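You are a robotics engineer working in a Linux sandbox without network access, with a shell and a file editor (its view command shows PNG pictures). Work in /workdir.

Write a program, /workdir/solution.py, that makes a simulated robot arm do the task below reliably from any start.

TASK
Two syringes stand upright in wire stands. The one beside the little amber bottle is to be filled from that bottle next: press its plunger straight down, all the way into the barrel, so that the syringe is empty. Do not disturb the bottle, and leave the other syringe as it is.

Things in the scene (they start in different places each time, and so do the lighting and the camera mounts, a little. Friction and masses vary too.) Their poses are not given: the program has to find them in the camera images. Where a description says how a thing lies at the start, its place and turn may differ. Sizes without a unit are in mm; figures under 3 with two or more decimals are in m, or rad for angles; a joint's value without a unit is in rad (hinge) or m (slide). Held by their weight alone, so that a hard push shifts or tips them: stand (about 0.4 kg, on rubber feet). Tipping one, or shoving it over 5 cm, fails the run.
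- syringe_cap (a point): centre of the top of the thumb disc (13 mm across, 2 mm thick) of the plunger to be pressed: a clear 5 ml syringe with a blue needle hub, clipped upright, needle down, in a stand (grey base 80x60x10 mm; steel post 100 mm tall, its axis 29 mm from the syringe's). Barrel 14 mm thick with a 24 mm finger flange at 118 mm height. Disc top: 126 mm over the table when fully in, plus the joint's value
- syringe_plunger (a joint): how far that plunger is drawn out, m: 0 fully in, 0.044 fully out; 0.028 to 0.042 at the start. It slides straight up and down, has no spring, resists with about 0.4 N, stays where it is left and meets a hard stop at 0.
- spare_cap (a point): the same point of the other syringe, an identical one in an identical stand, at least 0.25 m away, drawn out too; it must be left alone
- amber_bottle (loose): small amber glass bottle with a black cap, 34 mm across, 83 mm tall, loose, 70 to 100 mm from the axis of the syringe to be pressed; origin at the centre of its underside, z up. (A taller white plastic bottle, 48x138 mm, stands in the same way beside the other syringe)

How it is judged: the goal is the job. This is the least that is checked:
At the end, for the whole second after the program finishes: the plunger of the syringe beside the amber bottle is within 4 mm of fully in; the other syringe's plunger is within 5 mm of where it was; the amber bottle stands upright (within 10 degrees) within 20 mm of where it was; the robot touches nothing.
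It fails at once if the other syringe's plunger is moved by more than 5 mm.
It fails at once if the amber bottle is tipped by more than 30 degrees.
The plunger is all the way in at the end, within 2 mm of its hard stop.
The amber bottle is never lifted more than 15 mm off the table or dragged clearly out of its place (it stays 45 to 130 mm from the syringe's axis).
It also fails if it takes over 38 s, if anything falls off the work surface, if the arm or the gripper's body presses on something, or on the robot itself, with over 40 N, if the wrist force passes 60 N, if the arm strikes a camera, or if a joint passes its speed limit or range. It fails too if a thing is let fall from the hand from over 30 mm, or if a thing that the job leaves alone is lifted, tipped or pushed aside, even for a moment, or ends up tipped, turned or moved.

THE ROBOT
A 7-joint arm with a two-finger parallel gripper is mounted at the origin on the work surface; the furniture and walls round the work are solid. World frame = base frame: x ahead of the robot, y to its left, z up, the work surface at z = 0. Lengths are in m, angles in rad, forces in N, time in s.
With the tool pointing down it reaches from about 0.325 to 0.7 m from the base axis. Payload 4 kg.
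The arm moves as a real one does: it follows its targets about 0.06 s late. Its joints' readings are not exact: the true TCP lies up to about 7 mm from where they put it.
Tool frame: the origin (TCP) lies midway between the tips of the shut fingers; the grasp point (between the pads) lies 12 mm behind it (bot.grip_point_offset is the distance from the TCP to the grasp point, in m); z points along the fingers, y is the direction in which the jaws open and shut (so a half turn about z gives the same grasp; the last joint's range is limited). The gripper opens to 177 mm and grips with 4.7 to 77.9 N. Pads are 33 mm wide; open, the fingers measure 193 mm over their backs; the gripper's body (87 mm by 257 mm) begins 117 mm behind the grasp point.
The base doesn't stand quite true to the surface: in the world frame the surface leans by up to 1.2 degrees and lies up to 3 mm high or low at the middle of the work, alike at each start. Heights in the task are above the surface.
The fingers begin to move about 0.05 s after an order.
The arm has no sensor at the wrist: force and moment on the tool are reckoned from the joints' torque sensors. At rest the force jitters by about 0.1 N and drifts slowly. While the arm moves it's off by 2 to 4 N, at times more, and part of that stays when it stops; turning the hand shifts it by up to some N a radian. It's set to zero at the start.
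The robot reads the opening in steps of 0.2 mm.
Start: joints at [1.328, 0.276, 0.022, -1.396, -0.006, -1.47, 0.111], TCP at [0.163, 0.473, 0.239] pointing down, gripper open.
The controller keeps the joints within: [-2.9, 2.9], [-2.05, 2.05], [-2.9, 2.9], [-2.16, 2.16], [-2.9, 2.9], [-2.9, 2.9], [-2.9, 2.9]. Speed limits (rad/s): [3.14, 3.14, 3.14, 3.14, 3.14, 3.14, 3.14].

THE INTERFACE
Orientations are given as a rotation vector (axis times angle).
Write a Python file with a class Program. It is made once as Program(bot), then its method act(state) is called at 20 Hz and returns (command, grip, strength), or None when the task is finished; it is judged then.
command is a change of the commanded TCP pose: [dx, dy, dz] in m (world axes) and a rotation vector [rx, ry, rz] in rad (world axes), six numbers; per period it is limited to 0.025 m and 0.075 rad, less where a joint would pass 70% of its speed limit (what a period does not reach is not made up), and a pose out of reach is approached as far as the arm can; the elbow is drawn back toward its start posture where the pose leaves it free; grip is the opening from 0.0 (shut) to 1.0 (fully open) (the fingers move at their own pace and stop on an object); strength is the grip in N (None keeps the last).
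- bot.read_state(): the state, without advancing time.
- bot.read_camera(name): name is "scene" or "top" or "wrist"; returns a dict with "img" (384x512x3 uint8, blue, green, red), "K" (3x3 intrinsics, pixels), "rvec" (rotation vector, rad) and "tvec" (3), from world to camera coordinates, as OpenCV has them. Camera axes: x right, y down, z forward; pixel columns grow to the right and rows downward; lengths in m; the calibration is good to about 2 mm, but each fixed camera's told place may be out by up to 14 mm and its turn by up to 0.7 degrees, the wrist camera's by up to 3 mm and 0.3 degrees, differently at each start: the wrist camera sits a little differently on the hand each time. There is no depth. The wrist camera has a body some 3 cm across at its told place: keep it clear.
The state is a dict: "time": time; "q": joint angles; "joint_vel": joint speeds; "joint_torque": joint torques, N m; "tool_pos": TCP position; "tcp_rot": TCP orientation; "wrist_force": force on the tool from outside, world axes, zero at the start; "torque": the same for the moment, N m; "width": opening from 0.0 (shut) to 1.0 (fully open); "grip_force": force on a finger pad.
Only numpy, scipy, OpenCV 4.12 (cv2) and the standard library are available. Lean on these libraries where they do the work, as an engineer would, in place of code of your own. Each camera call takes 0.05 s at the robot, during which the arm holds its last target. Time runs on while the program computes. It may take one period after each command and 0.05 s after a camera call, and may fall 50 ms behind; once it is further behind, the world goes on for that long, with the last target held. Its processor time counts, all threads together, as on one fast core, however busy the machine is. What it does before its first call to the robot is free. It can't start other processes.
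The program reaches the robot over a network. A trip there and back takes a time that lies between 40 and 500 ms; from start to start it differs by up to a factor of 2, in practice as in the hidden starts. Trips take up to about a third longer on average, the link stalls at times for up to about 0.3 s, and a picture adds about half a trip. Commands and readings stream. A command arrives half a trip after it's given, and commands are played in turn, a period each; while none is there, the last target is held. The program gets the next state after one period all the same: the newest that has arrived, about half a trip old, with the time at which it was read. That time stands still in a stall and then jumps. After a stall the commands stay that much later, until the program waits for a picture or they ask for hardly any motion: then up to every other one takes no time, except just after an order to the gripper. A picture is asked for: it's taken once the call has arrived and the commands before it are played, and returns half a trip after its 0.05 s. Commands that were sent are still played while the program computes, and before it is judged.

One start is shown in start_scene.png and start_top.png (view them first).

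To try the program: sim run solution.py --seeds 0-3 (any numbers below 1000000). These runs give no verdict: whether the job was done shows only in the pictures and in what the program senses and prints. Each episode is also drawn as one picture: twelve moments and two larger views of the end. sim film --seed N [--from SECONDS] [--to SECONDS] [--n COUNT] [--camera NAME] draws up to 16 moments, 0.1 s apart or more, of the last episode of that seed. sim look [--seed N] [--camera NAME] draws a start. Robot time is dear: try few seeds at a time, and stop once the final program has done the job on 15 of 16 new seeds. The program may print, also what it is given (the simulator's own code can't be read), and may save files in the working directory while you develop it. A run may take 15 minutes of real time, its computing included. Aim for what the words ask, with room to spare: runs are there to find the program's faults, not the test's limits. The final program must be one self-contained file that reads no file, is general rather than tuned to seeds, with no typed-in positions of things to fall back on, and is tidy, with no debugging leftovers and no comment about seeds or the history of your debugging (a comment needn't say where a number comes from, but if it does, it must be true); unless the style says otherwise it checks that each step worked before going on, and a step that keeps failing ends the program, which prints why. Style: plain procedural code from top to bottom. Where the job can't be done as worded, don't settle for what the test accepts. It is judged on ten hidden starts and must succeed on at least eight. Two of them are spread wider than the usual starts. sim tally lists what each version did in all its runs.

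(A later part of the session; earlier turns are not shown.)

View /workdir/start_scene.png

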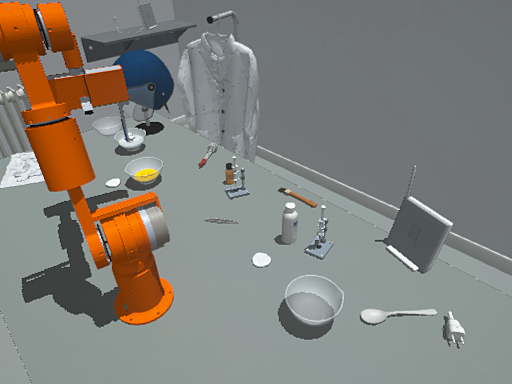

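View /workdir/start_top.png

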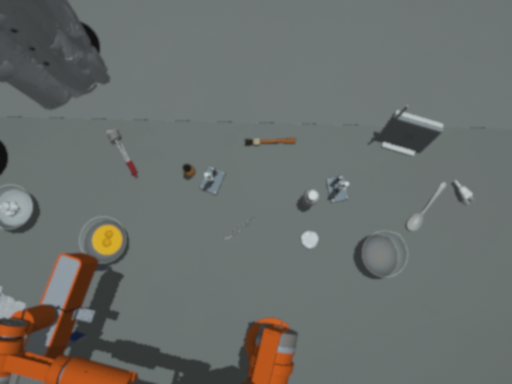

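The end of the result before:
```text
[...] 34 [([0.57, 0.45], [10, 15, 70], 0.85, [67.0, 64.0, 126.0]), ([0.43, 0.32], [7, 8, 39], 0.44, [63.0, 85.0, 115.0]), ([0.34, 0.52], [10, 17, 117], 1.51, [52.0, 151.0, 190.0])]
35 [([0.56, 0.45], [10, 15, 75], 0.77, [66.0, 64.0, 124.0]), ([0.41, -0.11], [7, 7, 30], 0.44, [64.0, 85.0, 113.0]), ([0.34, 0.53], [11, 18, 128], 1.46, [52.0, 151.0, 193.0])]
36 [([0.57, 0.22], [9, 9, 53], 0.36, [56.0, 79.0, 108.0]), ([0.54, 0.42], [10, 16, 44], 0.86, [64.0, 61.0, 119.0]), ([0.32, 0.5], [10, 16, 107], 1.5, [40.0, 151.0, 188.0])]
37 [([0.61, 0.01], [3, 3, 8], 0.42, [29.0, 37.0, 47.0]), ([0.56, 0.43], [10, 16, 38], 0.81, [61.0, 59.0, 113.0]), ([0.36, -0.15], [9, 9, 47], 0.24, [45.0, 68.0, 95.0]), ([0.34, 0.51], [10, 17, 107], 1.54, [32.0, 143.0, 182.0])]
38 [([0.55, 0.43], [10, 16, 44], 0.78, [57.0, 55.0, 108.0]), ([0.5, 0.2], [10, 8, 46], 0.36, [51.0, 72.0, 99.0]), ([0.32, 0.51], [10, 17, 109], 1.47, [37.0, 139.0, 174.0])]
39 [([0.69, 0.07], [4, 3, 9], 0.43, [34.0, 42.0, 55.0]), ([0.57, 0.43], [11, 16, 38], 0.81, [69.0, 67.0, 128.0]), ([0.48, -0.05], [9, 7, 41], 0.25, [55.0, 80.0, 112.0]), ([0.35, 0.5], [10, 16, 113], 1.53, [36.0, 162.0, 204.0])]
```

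```bash
cd /workdir; cat > t2.py <<'E'
import cv2,numpy as np,pickle
r=pickle.load(open('d/probe.pk','rb'))
def ray(cam,uv):
    Rc=cv2.Rodrigues(np.asarray(cam['rvec'],float))[0]; o=-Rc.T@np.ravel(cam['tvec'])
    d=Rc.T@np.linalg.solve(cam['K'],[*uv,1]); return o,d/np.linalg.norm(d)
def tri(L):
    A=0;b=0
    for o,d in L: M=np.eye(3)-np.outer(d,d);A=A+M;b=b+M@o
    p=np.linalg.solve(A,b); return p.round(4),[round(np.linalg.norm(np.cross(p-o,d))*1e3,1) for o,d in L]
print('antenna',tri([ray(r[0][1],(400,99)),ray(r[1][1],(415,171))]))
c=[(320,180),(270,180),(265,205),(165,170),(75,170)]
for nm,P in (('disc',[(421,286),(770,269),(1334,379),(176,750),(595,745)]),('post',[(427,191),(793,152),(1360,223),(273,633),(754,628)]),('hole',[(285,214),None,None,(321,688),(896,682)]),('cap',[(206,38),None,None,(40,605),None])):
    print(nm,tri([ray(r[3+i][1],(c[i][0]-60+(p[0]%540+.5)/4.5-.5,c[i][1]-50+(p[1]%450+.5)/4.5-.5)) for i,p in enumerate(P) if p]))
cv2.imwrite('m.png',np.hstack([cv2.resize(r[i][1]['img'][y:y+130,350:480],None,fx=5,fy=5) for i,y in((0,60),(1,150))]))
E
python3 t2.py
```

View /workdir/m.png

```text
antenna (array([ 0.7012, -0.3551,  0.2415]), [np.float64(13.7), np.float64(13.7)])
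disc (array([0.5095, 0.1612, 0.1534]), [np.float64(0.7), np.float64(0.8), np.float64(0.6), np.float64(0.7), np.float64(1.0)])
post (array([0.5379, 0.1526, 0.0956]), [np.float64(0.4), np.float64(1.2), np.float64(1.4), np.float64(1.1), np.float64(1.0)])
hole (array([0.5099, 0.1623, 0.0067]), [np.float64(0.7), np.float64(0.7), np.float64(0.9)])
cap (array([0.5446, 0.2382, 0.0738]), [np.float64(0.4), np.float64(0.4)])
```

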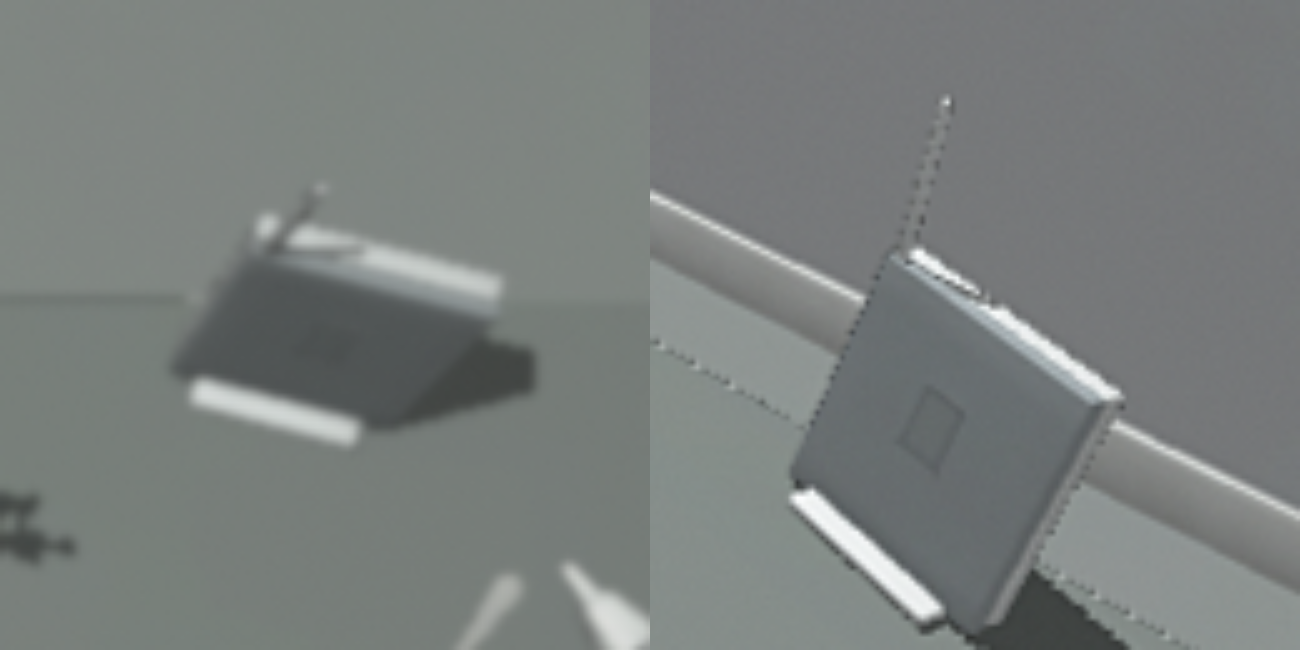

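```bash
cd /workdir; cat > solution.py <<'E'
"""Empty the syringe that stands beside the amber bottle.

The top camera finds the bottle roughly. Wrist pictures from several places
give the bottle's cap and the plunger's thumb disc in 3D. The shut fingertips
then press the disc down until the hard stop is felt, and a last look confirms it.
"""
import cv2
import numpy as np
from scipy.spatial.transform import Rotation

PERIOD = 0.05
SHUT = 0.0
GRIP_N = 20.0

# The things, in m.
DISC_RADIUS = 0.0065
DISC_HEIGHT_IN = 0.126
DRAWN_OUT = (0.028, 0.042)
CAP_RADIUS = 0.012
BOTTLE_HEIGHT = 0.083
BOTTLE_TO_SYRINGE = (0.070, 0.100)

# The arm, in m, s and N.
REACH = (0.335, 0.69)
TRAVEL_HEIGHT = 0.25
LOOK_HEIGHT = 0.225
HOVER = 0.02
PRESS_SPEED = 0.025
FEEL_SPEED = 0.007
STOP_FORCE = 7.0

MAP_STEP = 0.0007  # m per pixel of a picture redrawn as seen from straight above


class Failure(Exception):
    """A step did not work; the text says why."""


# ---------------------------------------------------------------- vision

def camera_pose(view):
    """World-to-camera rotation, and the camera's place in the world."""
    rot = Rotation.from_rotvec(np.ravel(view["rvec"])).as_matrix()
    return rot, -rot.T @ np.ravel(view["tvec"])


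def pixel_on_level(view, pixel, height):
    """The point at the given height that a pixel shows."""
    rot, eye = camera_pose(view)
    ray = rot.T @ np.linalg.solve(view["K"], [pixel[0], pixel[1], 1.0])
    return eye + ray * (height - eye[2]) / ray[2]


def project(view, point):
    rot, eye = camera_pose(view)
    pixel = view["K"] @ rot @ (point - eye)
    return pixel[:2] / pixel[2]


def balanced(image):
    """The picture scaled so that its median colour, the grey table, is 1."""
    return image.astype(np.float32) / np.median(image[::4, ::4].reshape(-1, 3), axis=0).astype(np.float32)


def amber_mask(colours):
    blue, green, red = cv2.split(colours)
    spread = red - blue
    return (spread > 0.35 * red) & (red > 0.4) & (green - blue > 0.2 * spread) & (green - blue < 0.75 * spread)


def bottle_guesses(view):
    """Places within reach where the top camera sees amber beside black, best first."""
    colours = balanced(view["img"])
    amber = amber_mask(colours).astype(np.float32)
    near = cv2.GaussianBlur(amber, (0, 0), 3)
    around = cv2.blur(amber, (41, 41))
    darkest = cv2.erode(cv2.blur(colours, (3, 3)).max(axis=2), np.ones((9, 9), np.uint8))
    score = np.maximum(near - 2 * around, 0) * np.maximum(0.7 - darkest, 0)
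    rows, cols = np.nonzero((score == cv2.dilate(score, np.ones((15, 15), np.uint8))) & (score > 0.01))
    order = np.argsort(-score[rows, cols])
    places = [pixel_on_level(view, (cols[i], rows[i]), BOTTLE_HEIGHT / 2) for i in order]
    return [p for p in places if p[0] > 0 and 0.22 < np.hypot(p[0], p[1]) < 0.82]


def level_to_image(view, corner, height):
    """Homography from a map of the level at this height to the view's pixels."""
    rot, eye = camera_pose(view)
    axes = np.column_stack([[MAP_STEP, 0, 0], [0, MAP_STEP, 0], np.r_[corner, height] - eye])
    return view["K"] @ rot @ axes


def roundness_map(view, corner, size, height, radius, bright):
    """How well a level circle of this radius fits round each map pixel, up to 1."""
    grey = np.log(view["img"].astype(np.float32).mean(axis=2) + 10)
    level = cv2.warpPerspective(grey, level_to_image(view, corner, height), (size, size),
                                flags=cv2.INTER_CUBIC | cv2.WARP_INVERSE_MAP, borderMode=cv2.BORDER_REPLICATE)
    gx = cv2.Sobel(level, cv2.CV_32F, 1, 0, scale=1 / 8)
    gy = cv2.Sobel(level, cv2.CV_32F, 0, 1, scale=1 / 8)
    softened = np.hypot(gx, gy) + 0.02
    pixels = radius / MAP_STEP
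    half = int(pixels) + 4
    y, x = np.mgrid[-half:half + 1, -half:half + 1].astype(np.float32)
    distance = np.maximum(np.hypot(x, y), 1)
    ring = np.exp(-0.5 * ((distance - pixels) / 0.8) ** 2)
    ring /= ring.sum() * distance
    outward = cv2.filter2D(gx / softened, -1, ring * x) + cv2.filter2D(gy / softened, -1, ring * y)
    return -outward if bright else outward


def find_circle(views, around, spacing, heights, radius, bright):
    """The level circle that the views agree on best: its centre and each view's fit.

    It is sought between the two heights, at a distance from `around` within `spacing`.
    """
    margin = spacing[1] + 0.025
    corner = around[:2] - margin
    size = int(2 * margin / MAP_STEP)
    middle = np.mean(heights)
    maps = [roundness_map(v, corner, size, middle, radius, bright) for v in views]
    to_map = [np.linalg.inv(level_to_image(v, corner, middle)) for v in views]
    distance = np.hypot(*(np.mgrid[:size, :size] * MAP_STEP - margin))
    allowed = ((distance >= spacing[0]) & (distance <= spacing[1])).astype(np.uint8)
    best_score, centre, fits = -np.inf, None, None
    for height in np.arange(heights[0], heights[1], 0.001):
        layers = []
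        for view, fit, back in zip(views, maps, to_map):
            warp = back @ level_to_image(view, corner, height)
            layers.append(cv2.warpAffine(fit, warp[:2] / warp[2, 2], (size, size),
                                         flags=cv2.INTER_LINEAR | cv2.WARP_INVERSE_MAP))
        _, score, _, (col, row) = cv2.minMaxLoc(sum(layers), allowed)
        if score > best_score:
            best_score = score
            centre = np.r_[corner + MAP_STEP * np.array([col, row]), height]
            fits = np.array([layer[row, col] for layer in layers])
    return centre, fits


# ---------------------------------------------------------------- motion

def order(shift=(0, 0, 0), turn=(0, 0, 0)):
    return np.r_[shift, turn], SHUT, GRIP_N


def pointing_down(place):
    """Tool pointing down, its x axis (the camera's side) facing away from the base."""
    return Rotation.from_euler("xz", [np.pi, np.arctan2(place[1], place[0])])


def wait(seconds):
    for _ in range(round(seconds / PERIOD)):
        yield order()


def move(bot, goal, attitude, speed=0.3):
    """Go smoothly along a straight line, and wait until the arm rests at its end."""
    state = bot.read_state()
    shift = goal - state["tool_pos"]
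    turn = (attitude * Rotation.from_rotvec(state["tcp_rot"]).inv()).as_rotvec()
    seconds = 0.3 + max(np.linalg.norm(shift) / speed, np.linalg.norm(turn) / 0.8)
    progress = (1 - np.cos(np.linspace(0, np.pi, int(seconds / PERIOD) + 1))) / 2
    for part in np.diff(progress):
        yield order(shift * part, turn * part)
    for count in range(40):
        yield order()
        state = bot.read_state()
        there = np.linalg.norm(goal - state["tool_pos"]) < 0.012
        if count >= 3 and there and np.abs(state["joint_vel"]).max() < 0.015:
            return
    raise Failure(f"the arm did not come to rest at {np.round(goal, 3)}")


def look_from(bot, target, offsets, height):
    """Wrist pictures from places offset (outward, leftward) from the target."""
    attitude = pointing_down(target)
    outward = attitude.apply([1, 0, 0])[:2]
    leftward = np.array([-outward[1], outward[0]])
    views = []
    for out, left in offsets:
        place = target[:2] + out * outward + left * leftward
        place *= np.clip(np.linalg.norm(place), *REACH) / np.linalg.norm(place)
        yield from move(bot, np.r_[place, height], attitude)
        views.append(bot.read_camera("wrist"))
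    return views


# ---------------------------------------------------------------- the job

def job(bot):
    guesses = bottle_guesses(bot.read_camera("top"))
    print(guesses)
    guess = guesses[0]
    views = yield from look_from(bot, guess, [(-0.06, 0.06), (-0.09, -0.03), (-0.06, -0.12)], TRAVEL_HEIGHT)
    cap, fits = find_circle(views, guess, (0, 0.05), (0.063, 0.10), CAP_RADIUS, False)
    print("cap", cap, fits)
    disc, fits = find_circle(views, cap, (0.06, 0.11), (0.135, 0.185), DISC_RADIUS, True)
    print("disc", disc, fits)
    views = yield from look_from(bot, disc, [(-0.04, -0.07), (-0.04, 0.07), (-0.04, 0)], LOOK_HEIGHT)
    disc, fits = find_circle(views, disc, (0, 0.01), (disc[2] - 0.01, disc[2] + 0.01), DISC_RADIUS, True)
    print("disc", disc, fits)
    attitude = pointing_down(disc)
    yield from move(bot, disc + [0, 0, HOVER], attitude)
    yield from move(bot, disc + [0, 0, 0.008], attitude)
    bot.read_camera("wrist")
    yield from move(bot, disc - [0, 0, 0.018], attitude, PRESS_SPEED)
    rest = bot.read_state()["wrist_force"][2]
    for i in range(120):
        state = bot.read_state()
        if state["wrist_force"][2] - rest > STOP_FORCE:
            break
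        yield order((0, 0, -0.005 * PERIOD))
    yield from wait(0.7)
    bot.read_camera("wrist")
    print("stop", bot.read_state()["tool_pos"] - disc)
    yield from move(bot, np.r_[disc[:2], 0.19], attitude, 0.1)
    views = yield from look_from(bot, disc, [(-0.04, -0.07), (-0.04, 0.07), (-0.04, 0)], 0.19)
    print(find_circle(views, disc, (0, 0.01), (0.11, 0.14), DISC_RADIUS, True))


class Program:
    def __init__(self, bot):
        self.steps = job(bot)

    def act(self, state):
        return next(self.steps, None)
E
cat > rec_tail.py <<'E'


import pickle, time as _t, os
np.set_printoptions(precision=4, suppress=True)
_P = Program
class _Bot:
    def __init__(s, b): s.b = b; s.pics = []
    def read_state(s): return s.b.read_state()
    def read_camera(s, n):
        c = s.b.read_camera(n); s.pics.append((n, c, s.b.read_state())); return c
class Program:
    def __init__(s, bot):
        s.b = _Bot(bot); s.p = _P(s.b); s.log = []
    def act(s, st):
        r = None
        try:
            r = s.p.act(st)
        finally:
            s.log.append((st, r))
            if r is None:
                n = 'd/run_%03d.pk' % len([f for f in os.listdir('d') if f.startswith('run_')])
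                n = 'd/run_%d.pk' % (_t.time_ns() // 1000000 % 10**8); print(n)
                pickle.dump((s.b.pics, s.log), open(n, 'wb'))
        return r
E
python3 - <<'E'
import solution as S,pickle,cv2,numpy as np,time
np.set_printoptions(precision=4, suppress=True)
r=pickle.load(open('d/probe.pk','rb')); cam=dict(r[0][1])
for s in range(10,40):
    cam['img']=cv2.imread(f'L/top_{s}.png'); print(s,[p[:2].round(2).tolist() for p in S.bottle_guesses(cam)])
V=[r[i][1] for i in (3,4,6)]
t=time.time()
for R in (.010,.011,.012,.013): print(R,S.find_circle(V,np.array([.55,.23]),(0,.05),(.063,.1),R,False))
print(S.find_circle(V,np.array([.545,.238]),(.06,.11),(.135,.185),.0065,True)); print(time.time()-t)
E
```

```text
10 [[0.52, 0.24]]
11 [[0.46, 0.19], [0.13, 0.63], [0.6, 0.01]]
12 [[0.4, -0.19], [0.28, 0.57], [0.17, 0.63]]
13 [[0.51, -0.19]]
14 [[0.41, -0.04], [0.61, -0.0], [0.11, 0.62]]
15 [[0.48, 0.3], [0.26, 0.57], [0.14, 0.63], [0.28, 0.59]]
16 [[0.55, -0.04], [0.28, 0.55], [0.16, 0.6], [0.64, 0.05]]
17 [[0.55, 0.28], [0.14, 0.62], [0.26, 0.56]]
18 [[0.56, -0.07], [0.15, 0.6], [0.63, 0.06]]
19 [[0.46, -0.08], [0.14, 0.61]]
20 [[0.58, -0.09], [0.64, -0.06], [0.63, -0.0], [0.2, 0.71], [0.62, 0.08], [0.13, 0.62]]
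21 [[0.62, 0.25], [0.26, 0.58]]
22 [[0.55, -0.01], [0.26, 0.55], [0.14, 0.61]]
23 [[0.64, 0.22], [0.17, 0.65], [0.66, 0.1]]
24 [[0.52, -0.19], [0.28, 0.57], [0.16, 0.61], [0.66, 0.05], [0.09, 0.63]]
25 [[0.43, 0.14], [0.17, 0.64]]
26 [[0.43, 0.32], [0.14, 0.63], [0.28, 0.6]]
27 [[0.56, -0.12], [0.66, 0.01], [0.3, 0.57], [0.18, 0.64]]
28 [[0.66, 0.39], [0.13, 0.65], [0.61, 0.11], [0.26, 0.59]]
29 [[0.45, 0.41], [0.13, 0.62], [0.63, 0.04]]
30 [[0.53, 0.16], [0.25, 0.69]]
31 [[0.53, -0.13], [0.28, 0.57], [0.16, 0.63]]
32 [[0.6, -0.02], [0.28, 0.6], [0.14, 0.63], [0.57, 0.14]]
33 [[0.54, -0.1], [0.64, 0.02], [0.24, 0.54]]
34 [[0.43, 0.32], [0.26, 0.56], [0.14, 0.62]]
35 [[0.41, -0.12], [0.15, 0.63], [0.26, 0.57], [0.1, 0.65], [0.06, 0.65]]
36 [[0.57, 0.22], [0.26, 0.55], [0.14, 0.61]]
37 [[0.36, -0.15], [0.26, 0.56], [0.14, 0.62], [0.61, 0.01]]
38 [[0.5, 0.21], [0.27, 0.59], [0.13, 0.63]]
39 [[0.48, -0.05], [0.27, 0.54], [0.16, 0.6], [0.69, 0.07]]
0.01 (array([0.5443, 0.2432, 0.077 ]), array([0.3523, 0.3365, 0.3431], dtype=float32))
0.011 (array([0.5429, 0.2418, 0.077 ]), array([0.3937, 0.4258, 0.3187], dtype=float32))
0.012 (array([0.5443, 0.2383, 0.077 ]), array([0.5676, 0.7071, 0.3328], dtype=float32))
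0.013 (array([0.5443, 0.2383, 0.076 ]), array([0.8736, 0.903 , 0.5612], dtype=float32))
(array([0.5094, 0.1611, 0.155 ]), array([0.8332, 0.6752, 0.744 ], dtype=float32))
0.31125307083129883
```

```bash
cd /workdir; sed -i 's/^CAP_RADIUS = 0.012/CAP_RADIUS = 0.013/' solution.py; cat solution.py rec_tail.py > dev.py; sim run dev.py --seeds 11
cat > show.py <<'E'
import pickle,sys,cv2,numpy as np,glob,os
np.set_printoptions(precision=4, suppress=True,linewidth=150)
f=sorted(glob.glob('d/run_*'),key=os.path.getmtime)[int(sys.argv[1]) if len(sys.argv)>1 else -1]
P,L=pickle.load(open(f,'rb'))
I=[p[1]['img'][:290] for p in P[1:]]
while len(I)%3: I.append(I[0]*0)
cv2.imwrite('m.png',np.vstack([np.hstack(I[i:i+3]) for i in range(0,len(I),3)]))
for st,r in L:
    if st['tool_pos'][2]<0.15: print(round(st['time'],2),st['tool_pos'],st['wrist_force'].round(1),None if r is None else round(r[0][2]*1e3,2),np.abs(st['joint_vel']).max().round(3))
E
python3 show.py
```

View /workdir/m.png

```text
seed 11: stopped at 3.52 s: the program stopped with an error, or used up its computing time (3.52 s)
  peaks (forces smoothed over 0.04 s; joint_speed as a share of its limit): {'wrist_N': 1.57, 'joint_speed': 0.18}
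  printed:
    Traceback (most recent call last):
      File "/workdir/dev.py", line 241, in act
        r = s.p.act(st)
      File "/workdir/dev.py", line 224, in act
        return next(self.steps, None)
      File "/workdir/dev.py", line 192, in job
        views = yield from look_from(bot, guess, [(-0.06, 0.06), (-0.09, -0.03), (-0.06, -0.12)], TRAVEL_HEIGHT)
                ^^^^^^^^^^^^^^^^^^^^^^^^^^^^^^^^^^^^^^^^^^^^^^^^^^^^^^^^^^^^^^^^^^^^^^^^^^^^^^^^^^^^^^^^^^^^^^^^
      File "/workdir/dev.py", line 181, in look_from
        yield from move(bot, np.r_[place, height], attitude)
      File "/workdir/dev.py", line 169, in move
        raise Failure(f"the arm did not come to rest at {np.round(goal, 3)}")
    program.Failure: the arm did not come to rest at [0.377 0.217 0.25 ]
    [array([0.4551, 0.1835, 0.0415]), array([0.1147, 0.5978, 0.0415]), array([0.6011, 0.019 , 0.0415])]
    d/run_13871741.pk
seed 11 drawn, picture: /workdir/pics/film_2_11.png
1 run
Traceback (most recent call last):
  File "/workdir/show.py", line 7, in <module>
    cv2.imwrite('m.png',np.vstack([np.hstack(I[i:i+3]) for i in range(0,len(I),3)]))
                        ~~~~~~~~~^^^^^^^^^^^^^^^^^^^^^^^^^^^^^^^^^^^^^^^^^^^^^^^^^^
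ValueError: need at least one array to concatenate
```

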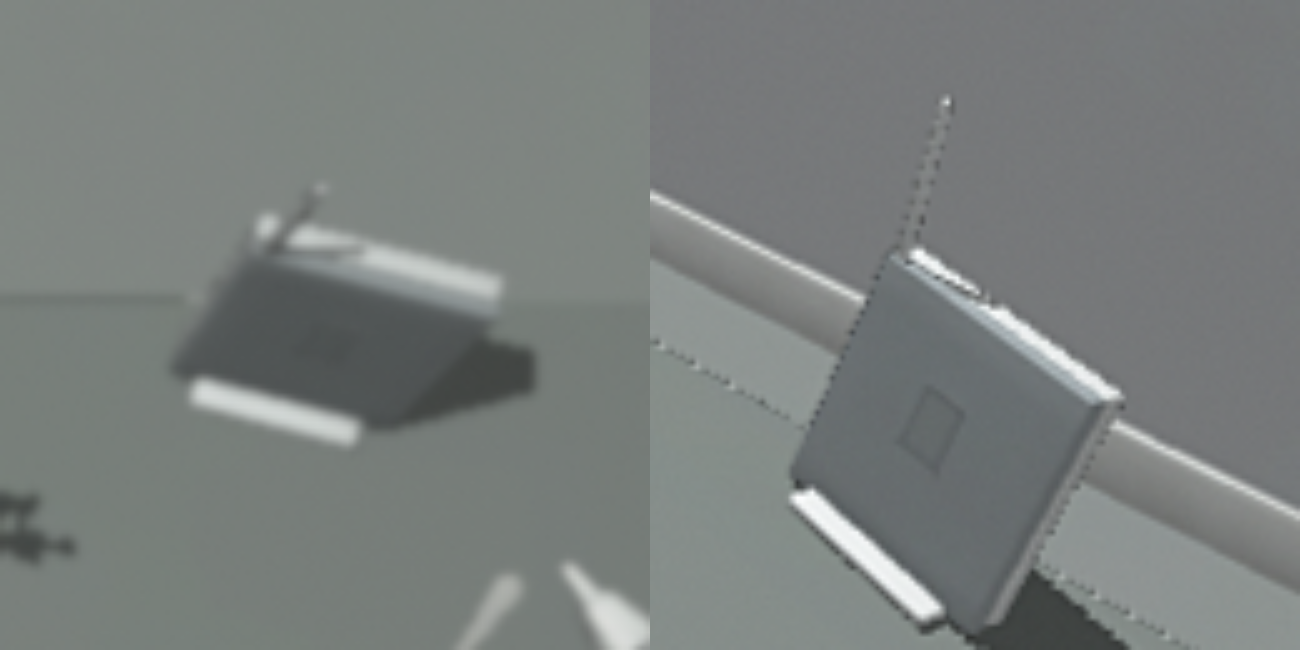

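```bash
cd /workdir; python3 -c "
import pickle,numpy as np
np.set_printoptions(precision=4, suppress=True,linewidth=170)
P,L=pickle.load(open('d/run_13871741.pk','rb'))
for st,r in L[:6]+L[20:50]: print(round(st['time'],2),st['tool_pos'],st['joint_vel'],st['wrist_force'].round(1),round(st['width'],2))"
```

```text
0.0 [0.1595 0.4732 0.2349] [-0.0023  0.0022  0.0007 -0.0043  0.0019 -0.001  -0.0021] [0. 0. 0.] 1.0
0.15 [0.1595 0.4731 0.2347] [-0.0001 -0.0012  0.0008  0.0038 -0.0003  0.0017 -0.0018] [1.4 0.5 0.1] 1.0
0.19 [0.1595 0.4732 0.2348] [-0.0025  0.0033  0.0007  0.      0.001  -0.002  -0.0021] [0.9 0.3 0.6] 1.0
0.24 [0.1597 0.473  0.2347] [-0.022  -0.0178 -0.0268 -0.0232  0.0043  0.0047 -0.0005] [-0.1  1.  -0.4] 0.98
0.3 [0.1625 0.4701 0.2352] [-0.0745 -0.0945 -0.1089 -0.0976 -0.0016 -0.0019 -0.0178] [-1.2 -0.1  2.4] 0.92
0.35 [0.1668 0.4656 0.236 ] [-0.1156 -0.142  -0.1625 -0.1491  0.0284  0.0239  0.1022] [-0.2  0.6  0.7] 0.87
1.1 [0.3198 0.2885 0.2492] [-0.5394  0.0042 -0.3013 -0.0054  0.0535 -0.0277  0.0421] [-2.   3.1  0.1] 0.03
1.15 [0.33   0.2745 0.2497] [-0.5536  0.0071 -0.2764  0.0407  0.0514 -0.062   0.0301] [-0.7 -1.4  1.3] 0.01
1.2 [0.3399 0.261  0.2506] [-0.5032  0.0505 -0.271   0.076   0.0353 -0.0429  0.0238] [ 1.1  1.7 -0.6] 0.0
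1.25 [0.3487 0.2495 0.2514] [-0.4681  0.0683 -0.1968  0.1016  0.0493 -0.0472  0.0193] [0.5 0.  1.8] 0.0
1.3 [0.3564 0.2402 0.252 ] [-0.4383  0.0788 -0.1239  0.1058  0.0473 -0.0273  0.0171] [-0.5  0.1  1.1] 0.0
1.35 [0.3633 0.2323 0.2525] [-0.3857  0.0761 -0.1153  0.0987  0.0347 -0.0143  0.0107] [-0.7 -0.9 -1.3] 0.0
1.4 [0.3694 0.2253 0.2529] [-0.3362  0.0656 -0.0736  0.088   0.0262 -0.0126  0.0137] [ 1.1 -1.1  1. ] 0.0
1.44 [0.3734 0.2206 0.2532] [-0.2832  0.0557 -0.0404  0.0738  0.0186 -0.0154  0.014 ] [-1.7 -1.3 -0.6] 0.0
1.49 [0.377  0.2165 0.2535] [-0.2084  0.0479  0.0011  0.0659  0.0094 -0.0207  0.0147] [ 0.9 -1.4  1. ] 0.0
1.54 [0.3796 0.2141 0.2537] [-0.148   0.0242  0.0115  0.0361 -0.0072  0.0066  0.0201] [-0.7 -1.3  0.6] 0.0
1.6 [0.381  0.2133 0.2539] [-0.075   0.0001  0.0848  0.0112 -0.0002 -0.0051  0.0175] [-1.7 -1.5  2.3] 0.0
1.64 [0.3808 0.214  0.2538] [-0.0566  0.0026  0.1088  0.005  -0.0005 -0.0098  0.0181] [-2.  -1.8  2.1] 0.0
1.7 [0.3803 0.2153 0.2535] [-0.049  -0.0006  0.1051  0.0034  0.0028 -0.0059  0.017 ] [-1.9 -1.2  0.4] 0.0
1.74 [0.38   0.2161 0.2534] [-0.0392 -0.0009  0.0984 -0.0003 -0.026  -0.0054  0.0172] [-1.4 -0.   0.7] 0.0
1.8 [0.3798 0.2171 0.2533] [-0.0348 -0.0024  0.0942 -0.0006 -0.0271 -0.0041  0.0186] [-1.6 -1.   0.3] 0.0
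1.84 [0.3797 0.2179 0.2532] [-0.0487 -0.0025  0.1116 -0.0026 -0.0241 -0.006   0.0161] [-1.9  0.4 -0.1] 0.0
1.89 [0.3798 0.2182 0.2531] [-0.0751 -0.0008  0.0821 -0.0059 -0.0324  0.0004  0.0154] [-1.4  1.6 -0.1] 0.0
1.94 [0.3803 0.218  0.2531] [-0.0773 -0.0104  0.0821 -0.0026 -0.0266  0.0004  0.0173] [-0.4  0.1 -0.1] 0.0
2.0 [0.3807 0.218  0.2533] [-0.0713 -0.0202  0.0831 -0.0002 -0.0196 -0.0033  0.0149] [-0.8 -0.4  0.5] 0.0
2.04 [0.3809 0.2178 0.2536] [-0.0744 -0.0246  0.081  -0.0031 -0.0211 -0.0068  0.0157] [-0.1 -0.4  0.5] 0.0
2.1 [0.3811 0.2177 0.254 ] [-0.0742 -0.023   0.0781 -0.0129 -0.0193 -0.0038  0.011 ] [-0.2  0.7  1.9] 0.0
2.15 [0.3811 0.2175 0.254 ] [-0.068  -0.0218  0.0781 -0.0233 -0.0169  0.      0.0124] [0.2 0.8 1.7] 0.0
2.18 [0.381  0.2173 0.254 ] [-0.064  -0.0236  0.0757 -0.0258 -0.0191  0.001   0.013 ] [0.2 0.8 1.4] 0.0
2.25 [0.3809 0.217  0.2539] [-0.0641 -0.0219  0.0782 -0.0192 -0.0192 -0.001   0.0153] [ 0.5 -0.3  1.6] 0.0
2.3 [0.3808 0.2168 0.2539] [-0.0608 -0.0216  0.0703 -0.0175 -0.0146  0.0001  0.0134] [-0.  -1.4  2. ] 0.0
2.35 [0.3807 0.2167 0.2538] [-0.0571 -0.016   0.0702 -0.0144 -0.0157 -0.0009  0.0105] [ 0.2 -1.   1.3] 0.0
2.4 [0.3806 0.2165 0.2538] [-0.0573 -0.0141  0.0686 -0.0173 -0.0172  0.0001  0.0125] [ 0.5 -0.8  1.3] 0.0
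2.43 [0.3806 0.2165 0.2538] [-0.0564 -0.0166  0.0711 -0.013  -0.0135  0.0019  0.0121] [ 0.6 -0.8  1.7] 0.0
2.49 [0.3806 0.2164 0.2538] [-0.055  -0.0202  0.0664 -0.0161 -0.0114  0.0003  0.012 ] [ 0.4 -0.8  2.3] 0.0
2.55 [0.3805 0.2164 0.2538] [-0.0565 -0.0139  0.0647 -0.0127 -0.0156 -0.0045  0.0128] [ 0.4 -0.8  1.8] 0.0
```

```bash
cd /workdir; python3 - <<'E'
s=open('solution.py').read()
a=s.index("    for count in range(40):"); b=s.index("def look_from")
s=s[:a]+'''    earlier = bot.read_state()
    for _ in range(20):
        yield from wait(0.15)
        state = bot.read_state()
        fresh = state["time"] - earlier["time"] > 0.1
        still = np.linalg.norm(state["tool_pos"] - earlier["tool_pos"]) < 0.0007
        if fresh and still and np.linalg.norm(goal - state["tool_pos"]) < 0.01:
            return
        earlier = state
    raise Failure(f"the arm did not come to rest at {np.round(goal, 3)}")


'''+s[b:]
open('solution.py','w').write(s)
E
cat solution.py rec_tail.py > dev.py; sim run dev.py --seeds 11; python3 show.py
```

View /workdir/m.png

```text
seed 11: ran (21.97 s, 0.22 s of it while the program computed)
  peaks (forces smoothed over 0.04 s; joint_speed as a share of its limit): {'wrist_N': 10.58, 'joint_speed': 0.24}
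  printed:
    [array([0.4551, 0.1835, 0.0415]), array([0.1147, 0.5978, 0.0415]), array([0.6011, 0.019 , 0.0415])]
    cap [0.4823 0.1953 0.069 ] [0.8539 0.8956 0.8092]
    disc [0.446  0.1226 0.152 ] [0.7967 0.6921 0.7525]
    disc [0.4453 0.1226 0.152 ] [0.7508 0.839  0.6864]
    stop [ 0.0001 -0.0002 -0.0248]
    (array([0.446 , 0.1233, 0.125 ]), array([0.5258, 0.6025, 0.6613], dtype=float32))
    d/run_13914861.pk
seed 11 drawn, picture: /workdir/pics/film_3_11.png
1 run
12.1 [0.445  0.1231 0.1485] [-0.7  0.9  1.8] -1.53 0.081
12.15 [0.445  0.1229 0.147 ] [-0.2 -0.   2.2] -1.49 0.082
12.19 [0.4451 0.1229 0.1457] [-1.  -1.4  1.8] -1.42 0.082
12.25 [0.4451 0.1228 0.1439] [-0.4  0.3  1.8] -1.34 0.078
12.29 [0.4451 0.1227 0.1426] [-0.9 -0.1  0.9] -1.23 0.075
12.35 [0.4452 0.1226 0.141 ] [ 0.3 -0.9  2. ] -1.1 0.074
12.4 [0.4452 0.1226 0.1396] [ 1.2 -0.8  2.2] -0.96 0.066
12.45 [0.4452 0.1226 0.1384] [-0.5  1.   1.9] -0.81 0.061
12.48 [0.4452 0.1225 0.1377] [-1.6  1.1  1.3] -0.64 0.057
12.55 [0.4452 0.1225 0.1363] [-1.6  0.3  0.6] -0.46 0.044
12.59 [0.4452 0.1225 0.1357] [0.3 0.3 0.1] -0.28 0.041
12.65 [0.4452 0.1224 0.1349] [-0.9  0.4 -0.6] -0.09 0.032
12.69 [0.4452 0.1224 0.1345] [-0.8 -0.7 -1.5] 0.0 0.02
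12.74 [0.4453 0.1224 0.1342] [-0.1 -0.2 -0.7] 0.0 0.008
12.79 [0.4452 0.1224 0.1341] [-0.2 -0.3 -0.4] 0.0 0.007
12.84 [0.4453 0.1224 0.1341] [-0.4 -0.2 -0.4] -0.25 0.006
12.9 [0.4453 0.1224 0.1341] [-0.5  0.1 -0.4] -0.25 0.006
12.95 [0.4453 0.1224 0.134 ] [-0.5  0.  -0.7] -0.25 0.008
12.99 [0.4453 0.1224 0.1339] [-0.1  0.  -0.9] -0.25 0.012
13.05 [0.4453 0.1224 0.1337] [-0.2  0.7 -0.1] -0.25 0.011
13.1 [0.4453 0.1224 0.1334] [-0.1  1.6  0.9] -0.25 0.014
13.11 [0.4453 0.1224 0.1333] [-0.3  1.6  0.8] -0.25 0.012
13.11 [0.4453 0.1224 0.1333] [-0.3  1.6  0.8] -0.25 0.012
13.25 [0.4453 0.1224 0.1328] [-1.   1.   0.5] -0.25 0.003
13.3 [0.4453 0.1224 0.1328] [-1.   1.1  1. ] -0.25 0.008
13.35 [0.4453 0.1224 0.1326] [-1.2  0.8  0.4] -0.25 0.015
13.39 [0.4453 0.1224 0.1324] [-1.   0.5  0.3] -0.25 0.014
13.44 [0.4453 0.1224 0.1321] [-0.2  1.3  0.5] -0.25 0.015
13.49 [0.4453 0.1224 0.1319] [-0.3  1.   0.6] -0.25 0.014
13.54 [0.4453 0.1224 0.1316] [-0.6  1.3  0.9] -0.25 0.012
13.59 [0.4453 0.1224 0.1314] [-1.7  0.4  0.4] -0.25 0.017
13.64 [0.4453 0.1224 0.1311] [-1.4 -0.1  0.3] -0.25 0.011
13.7 [0.4453 0.1224 0.1308] [-1.1  0.1 -0.2] -0.25 0.011
13.73 [0.4453 0.1224 0.1306] [-0.9 -0.4 -0.5] -0.25 0.012
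13.79 [0.4453 0.1224 0.1303] [-1.6  0.1 -0.4] -0.25 0.013
13.84 [0.4453 0.1224 0.1301] [-1.9  0.2 -0.8] -0.25 0.015
13.89 [0.4453 0.1224 0.1298] [-1.4  0.4 -1. ] -0.25 0.012
13.94 [0.4453 0.1224 0.1296] [-1.4  0.8 -0.3] -0.25 0.015
14.0 [0.4453 0.1224 0.1293] [-0.9  0.6 -0.3] -0.25 0.015
14.05 [0.4453 0.1224 0.129 ] [-1.2  0.8  0.4] -0.25 0.014
14.09 [0.4453 0.1224 0.1288] [-0.6  0.4  1.1] -0.25 0.012
14.15 [0.4453 0.1224 0.1285] [-0.7  0.1  1.2] -0.25 0.013
14.19 [0.4453 0.1224 0.1283] [-0.3  0.8  1.6] -0.25 0.013
14.24 [0.4453 0.1224 0.1281] [-0.6  1.2  2.3] -0.25 0.016
14.3 [0.4453 0.1224 0.1278] [-1.4  1.5  2. ] -0.25 0.014
14.34 [0.4453 0.1224 0.1276] [-1.2  1.5  1.7] -0.25 0.018
14.4 [0.4453 0.1224 0.1274] [-1.9  0.6  3.6] -0.25 0.002
14.45 [0.4453 0.1224 0.1274] [-1.9  0.5  4.8] -0.25 0.003
14.5 [0.4453 0.1224 0.1273] [-1.8  0.4  6.3] -0.25 0.003
14.54 [0.4453 0.1224 0.1273] [-1.6  0.2  7.4] 0.0 0.007
14.6 [0.4453 0.1224 0.1273] [-1.6  0.5  9.2] 0.0 0.003
14.64 [0.4453 0.1224 0.1272] [-1.6  0.8 10.6] 0.0 0.003
14.69 [0.4453 0.1224 0.1272] [-1.7  0.8 12.1] 0.0 0.009
14.74 [0.4453 0.1224 0.1272] [-1.8  0.8 13.1] 0.0 0.003
14.8 [0.4453 0.1224 0.1272] [-1.8  0.7 13.3] 0.0 0.003
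14.85 [0.4453 0.1224 0.1272] [-1.9  0.7 13.5] 0.0 0.003
14.89 [0.4453 0.1224 0.1272] [-1.9  0.8 13.4] 0.0 0.002
14.93 [0.4453 0.1224 0.1272] [-2.   0.8 13.6] 0.0 0.004
14.99 [0.4453 0.1224 0.1272] [-2.   0.8 13.5] 0.0 0.003
15.04 [0.4453 0.1224 0.1272] [-2.   0.6 13.4] 0.0 0.002
15.1 [0.4453 0.1224 0.1272] [-2.1  0.9 13.6] 0.0 0.004
15.11 [0.4453 0.1224 0.1272] [-2.   0.7 13.6] 0.0 0.006
15.11 [0.4453 0.1224 0.1272] [-2.   0.7 13.6] 0.0 0.006
15.11 [0.4453 0.1224 0.1272] [-2.   0.7 13.6] 0.48 0.006
15.53 [0.4453 0.1224 0.1272] [-2.   0.8 13.8] 1.42 0.004
15.57 [0.4453 0.1224 0.1272] [-2.   0.8 13.7] 2.31 0.002
15.62 [0.4453 0.1224 0.1272] [-1.8  0.7 13.7] 3.14 0.006
15.68 [0.4453 0.1224 0.1273] [-0.4  1.  10. ] 3.87 0.027
15.72 [0.4451 0.1223 0.1275] [ 2.3 -0.3  3. ] 4.49 0.133
15.77 [0.4436 0.1217 0.1287] [-0.6 -1.8  0. ] 4.96 0.227
15.82 [0.4425 0.1213 0.1329] [-2.3 -0.9 -0.7] 5.29 0.256
15.88 [0.4429 0.1213 0.138 ] [-0.2 -1.3  1.8] 5.45 0.244
15.93 [0.4438 0.1217 0.1437] [-0.2  0.7 -0.1] 5.45 0.242
```

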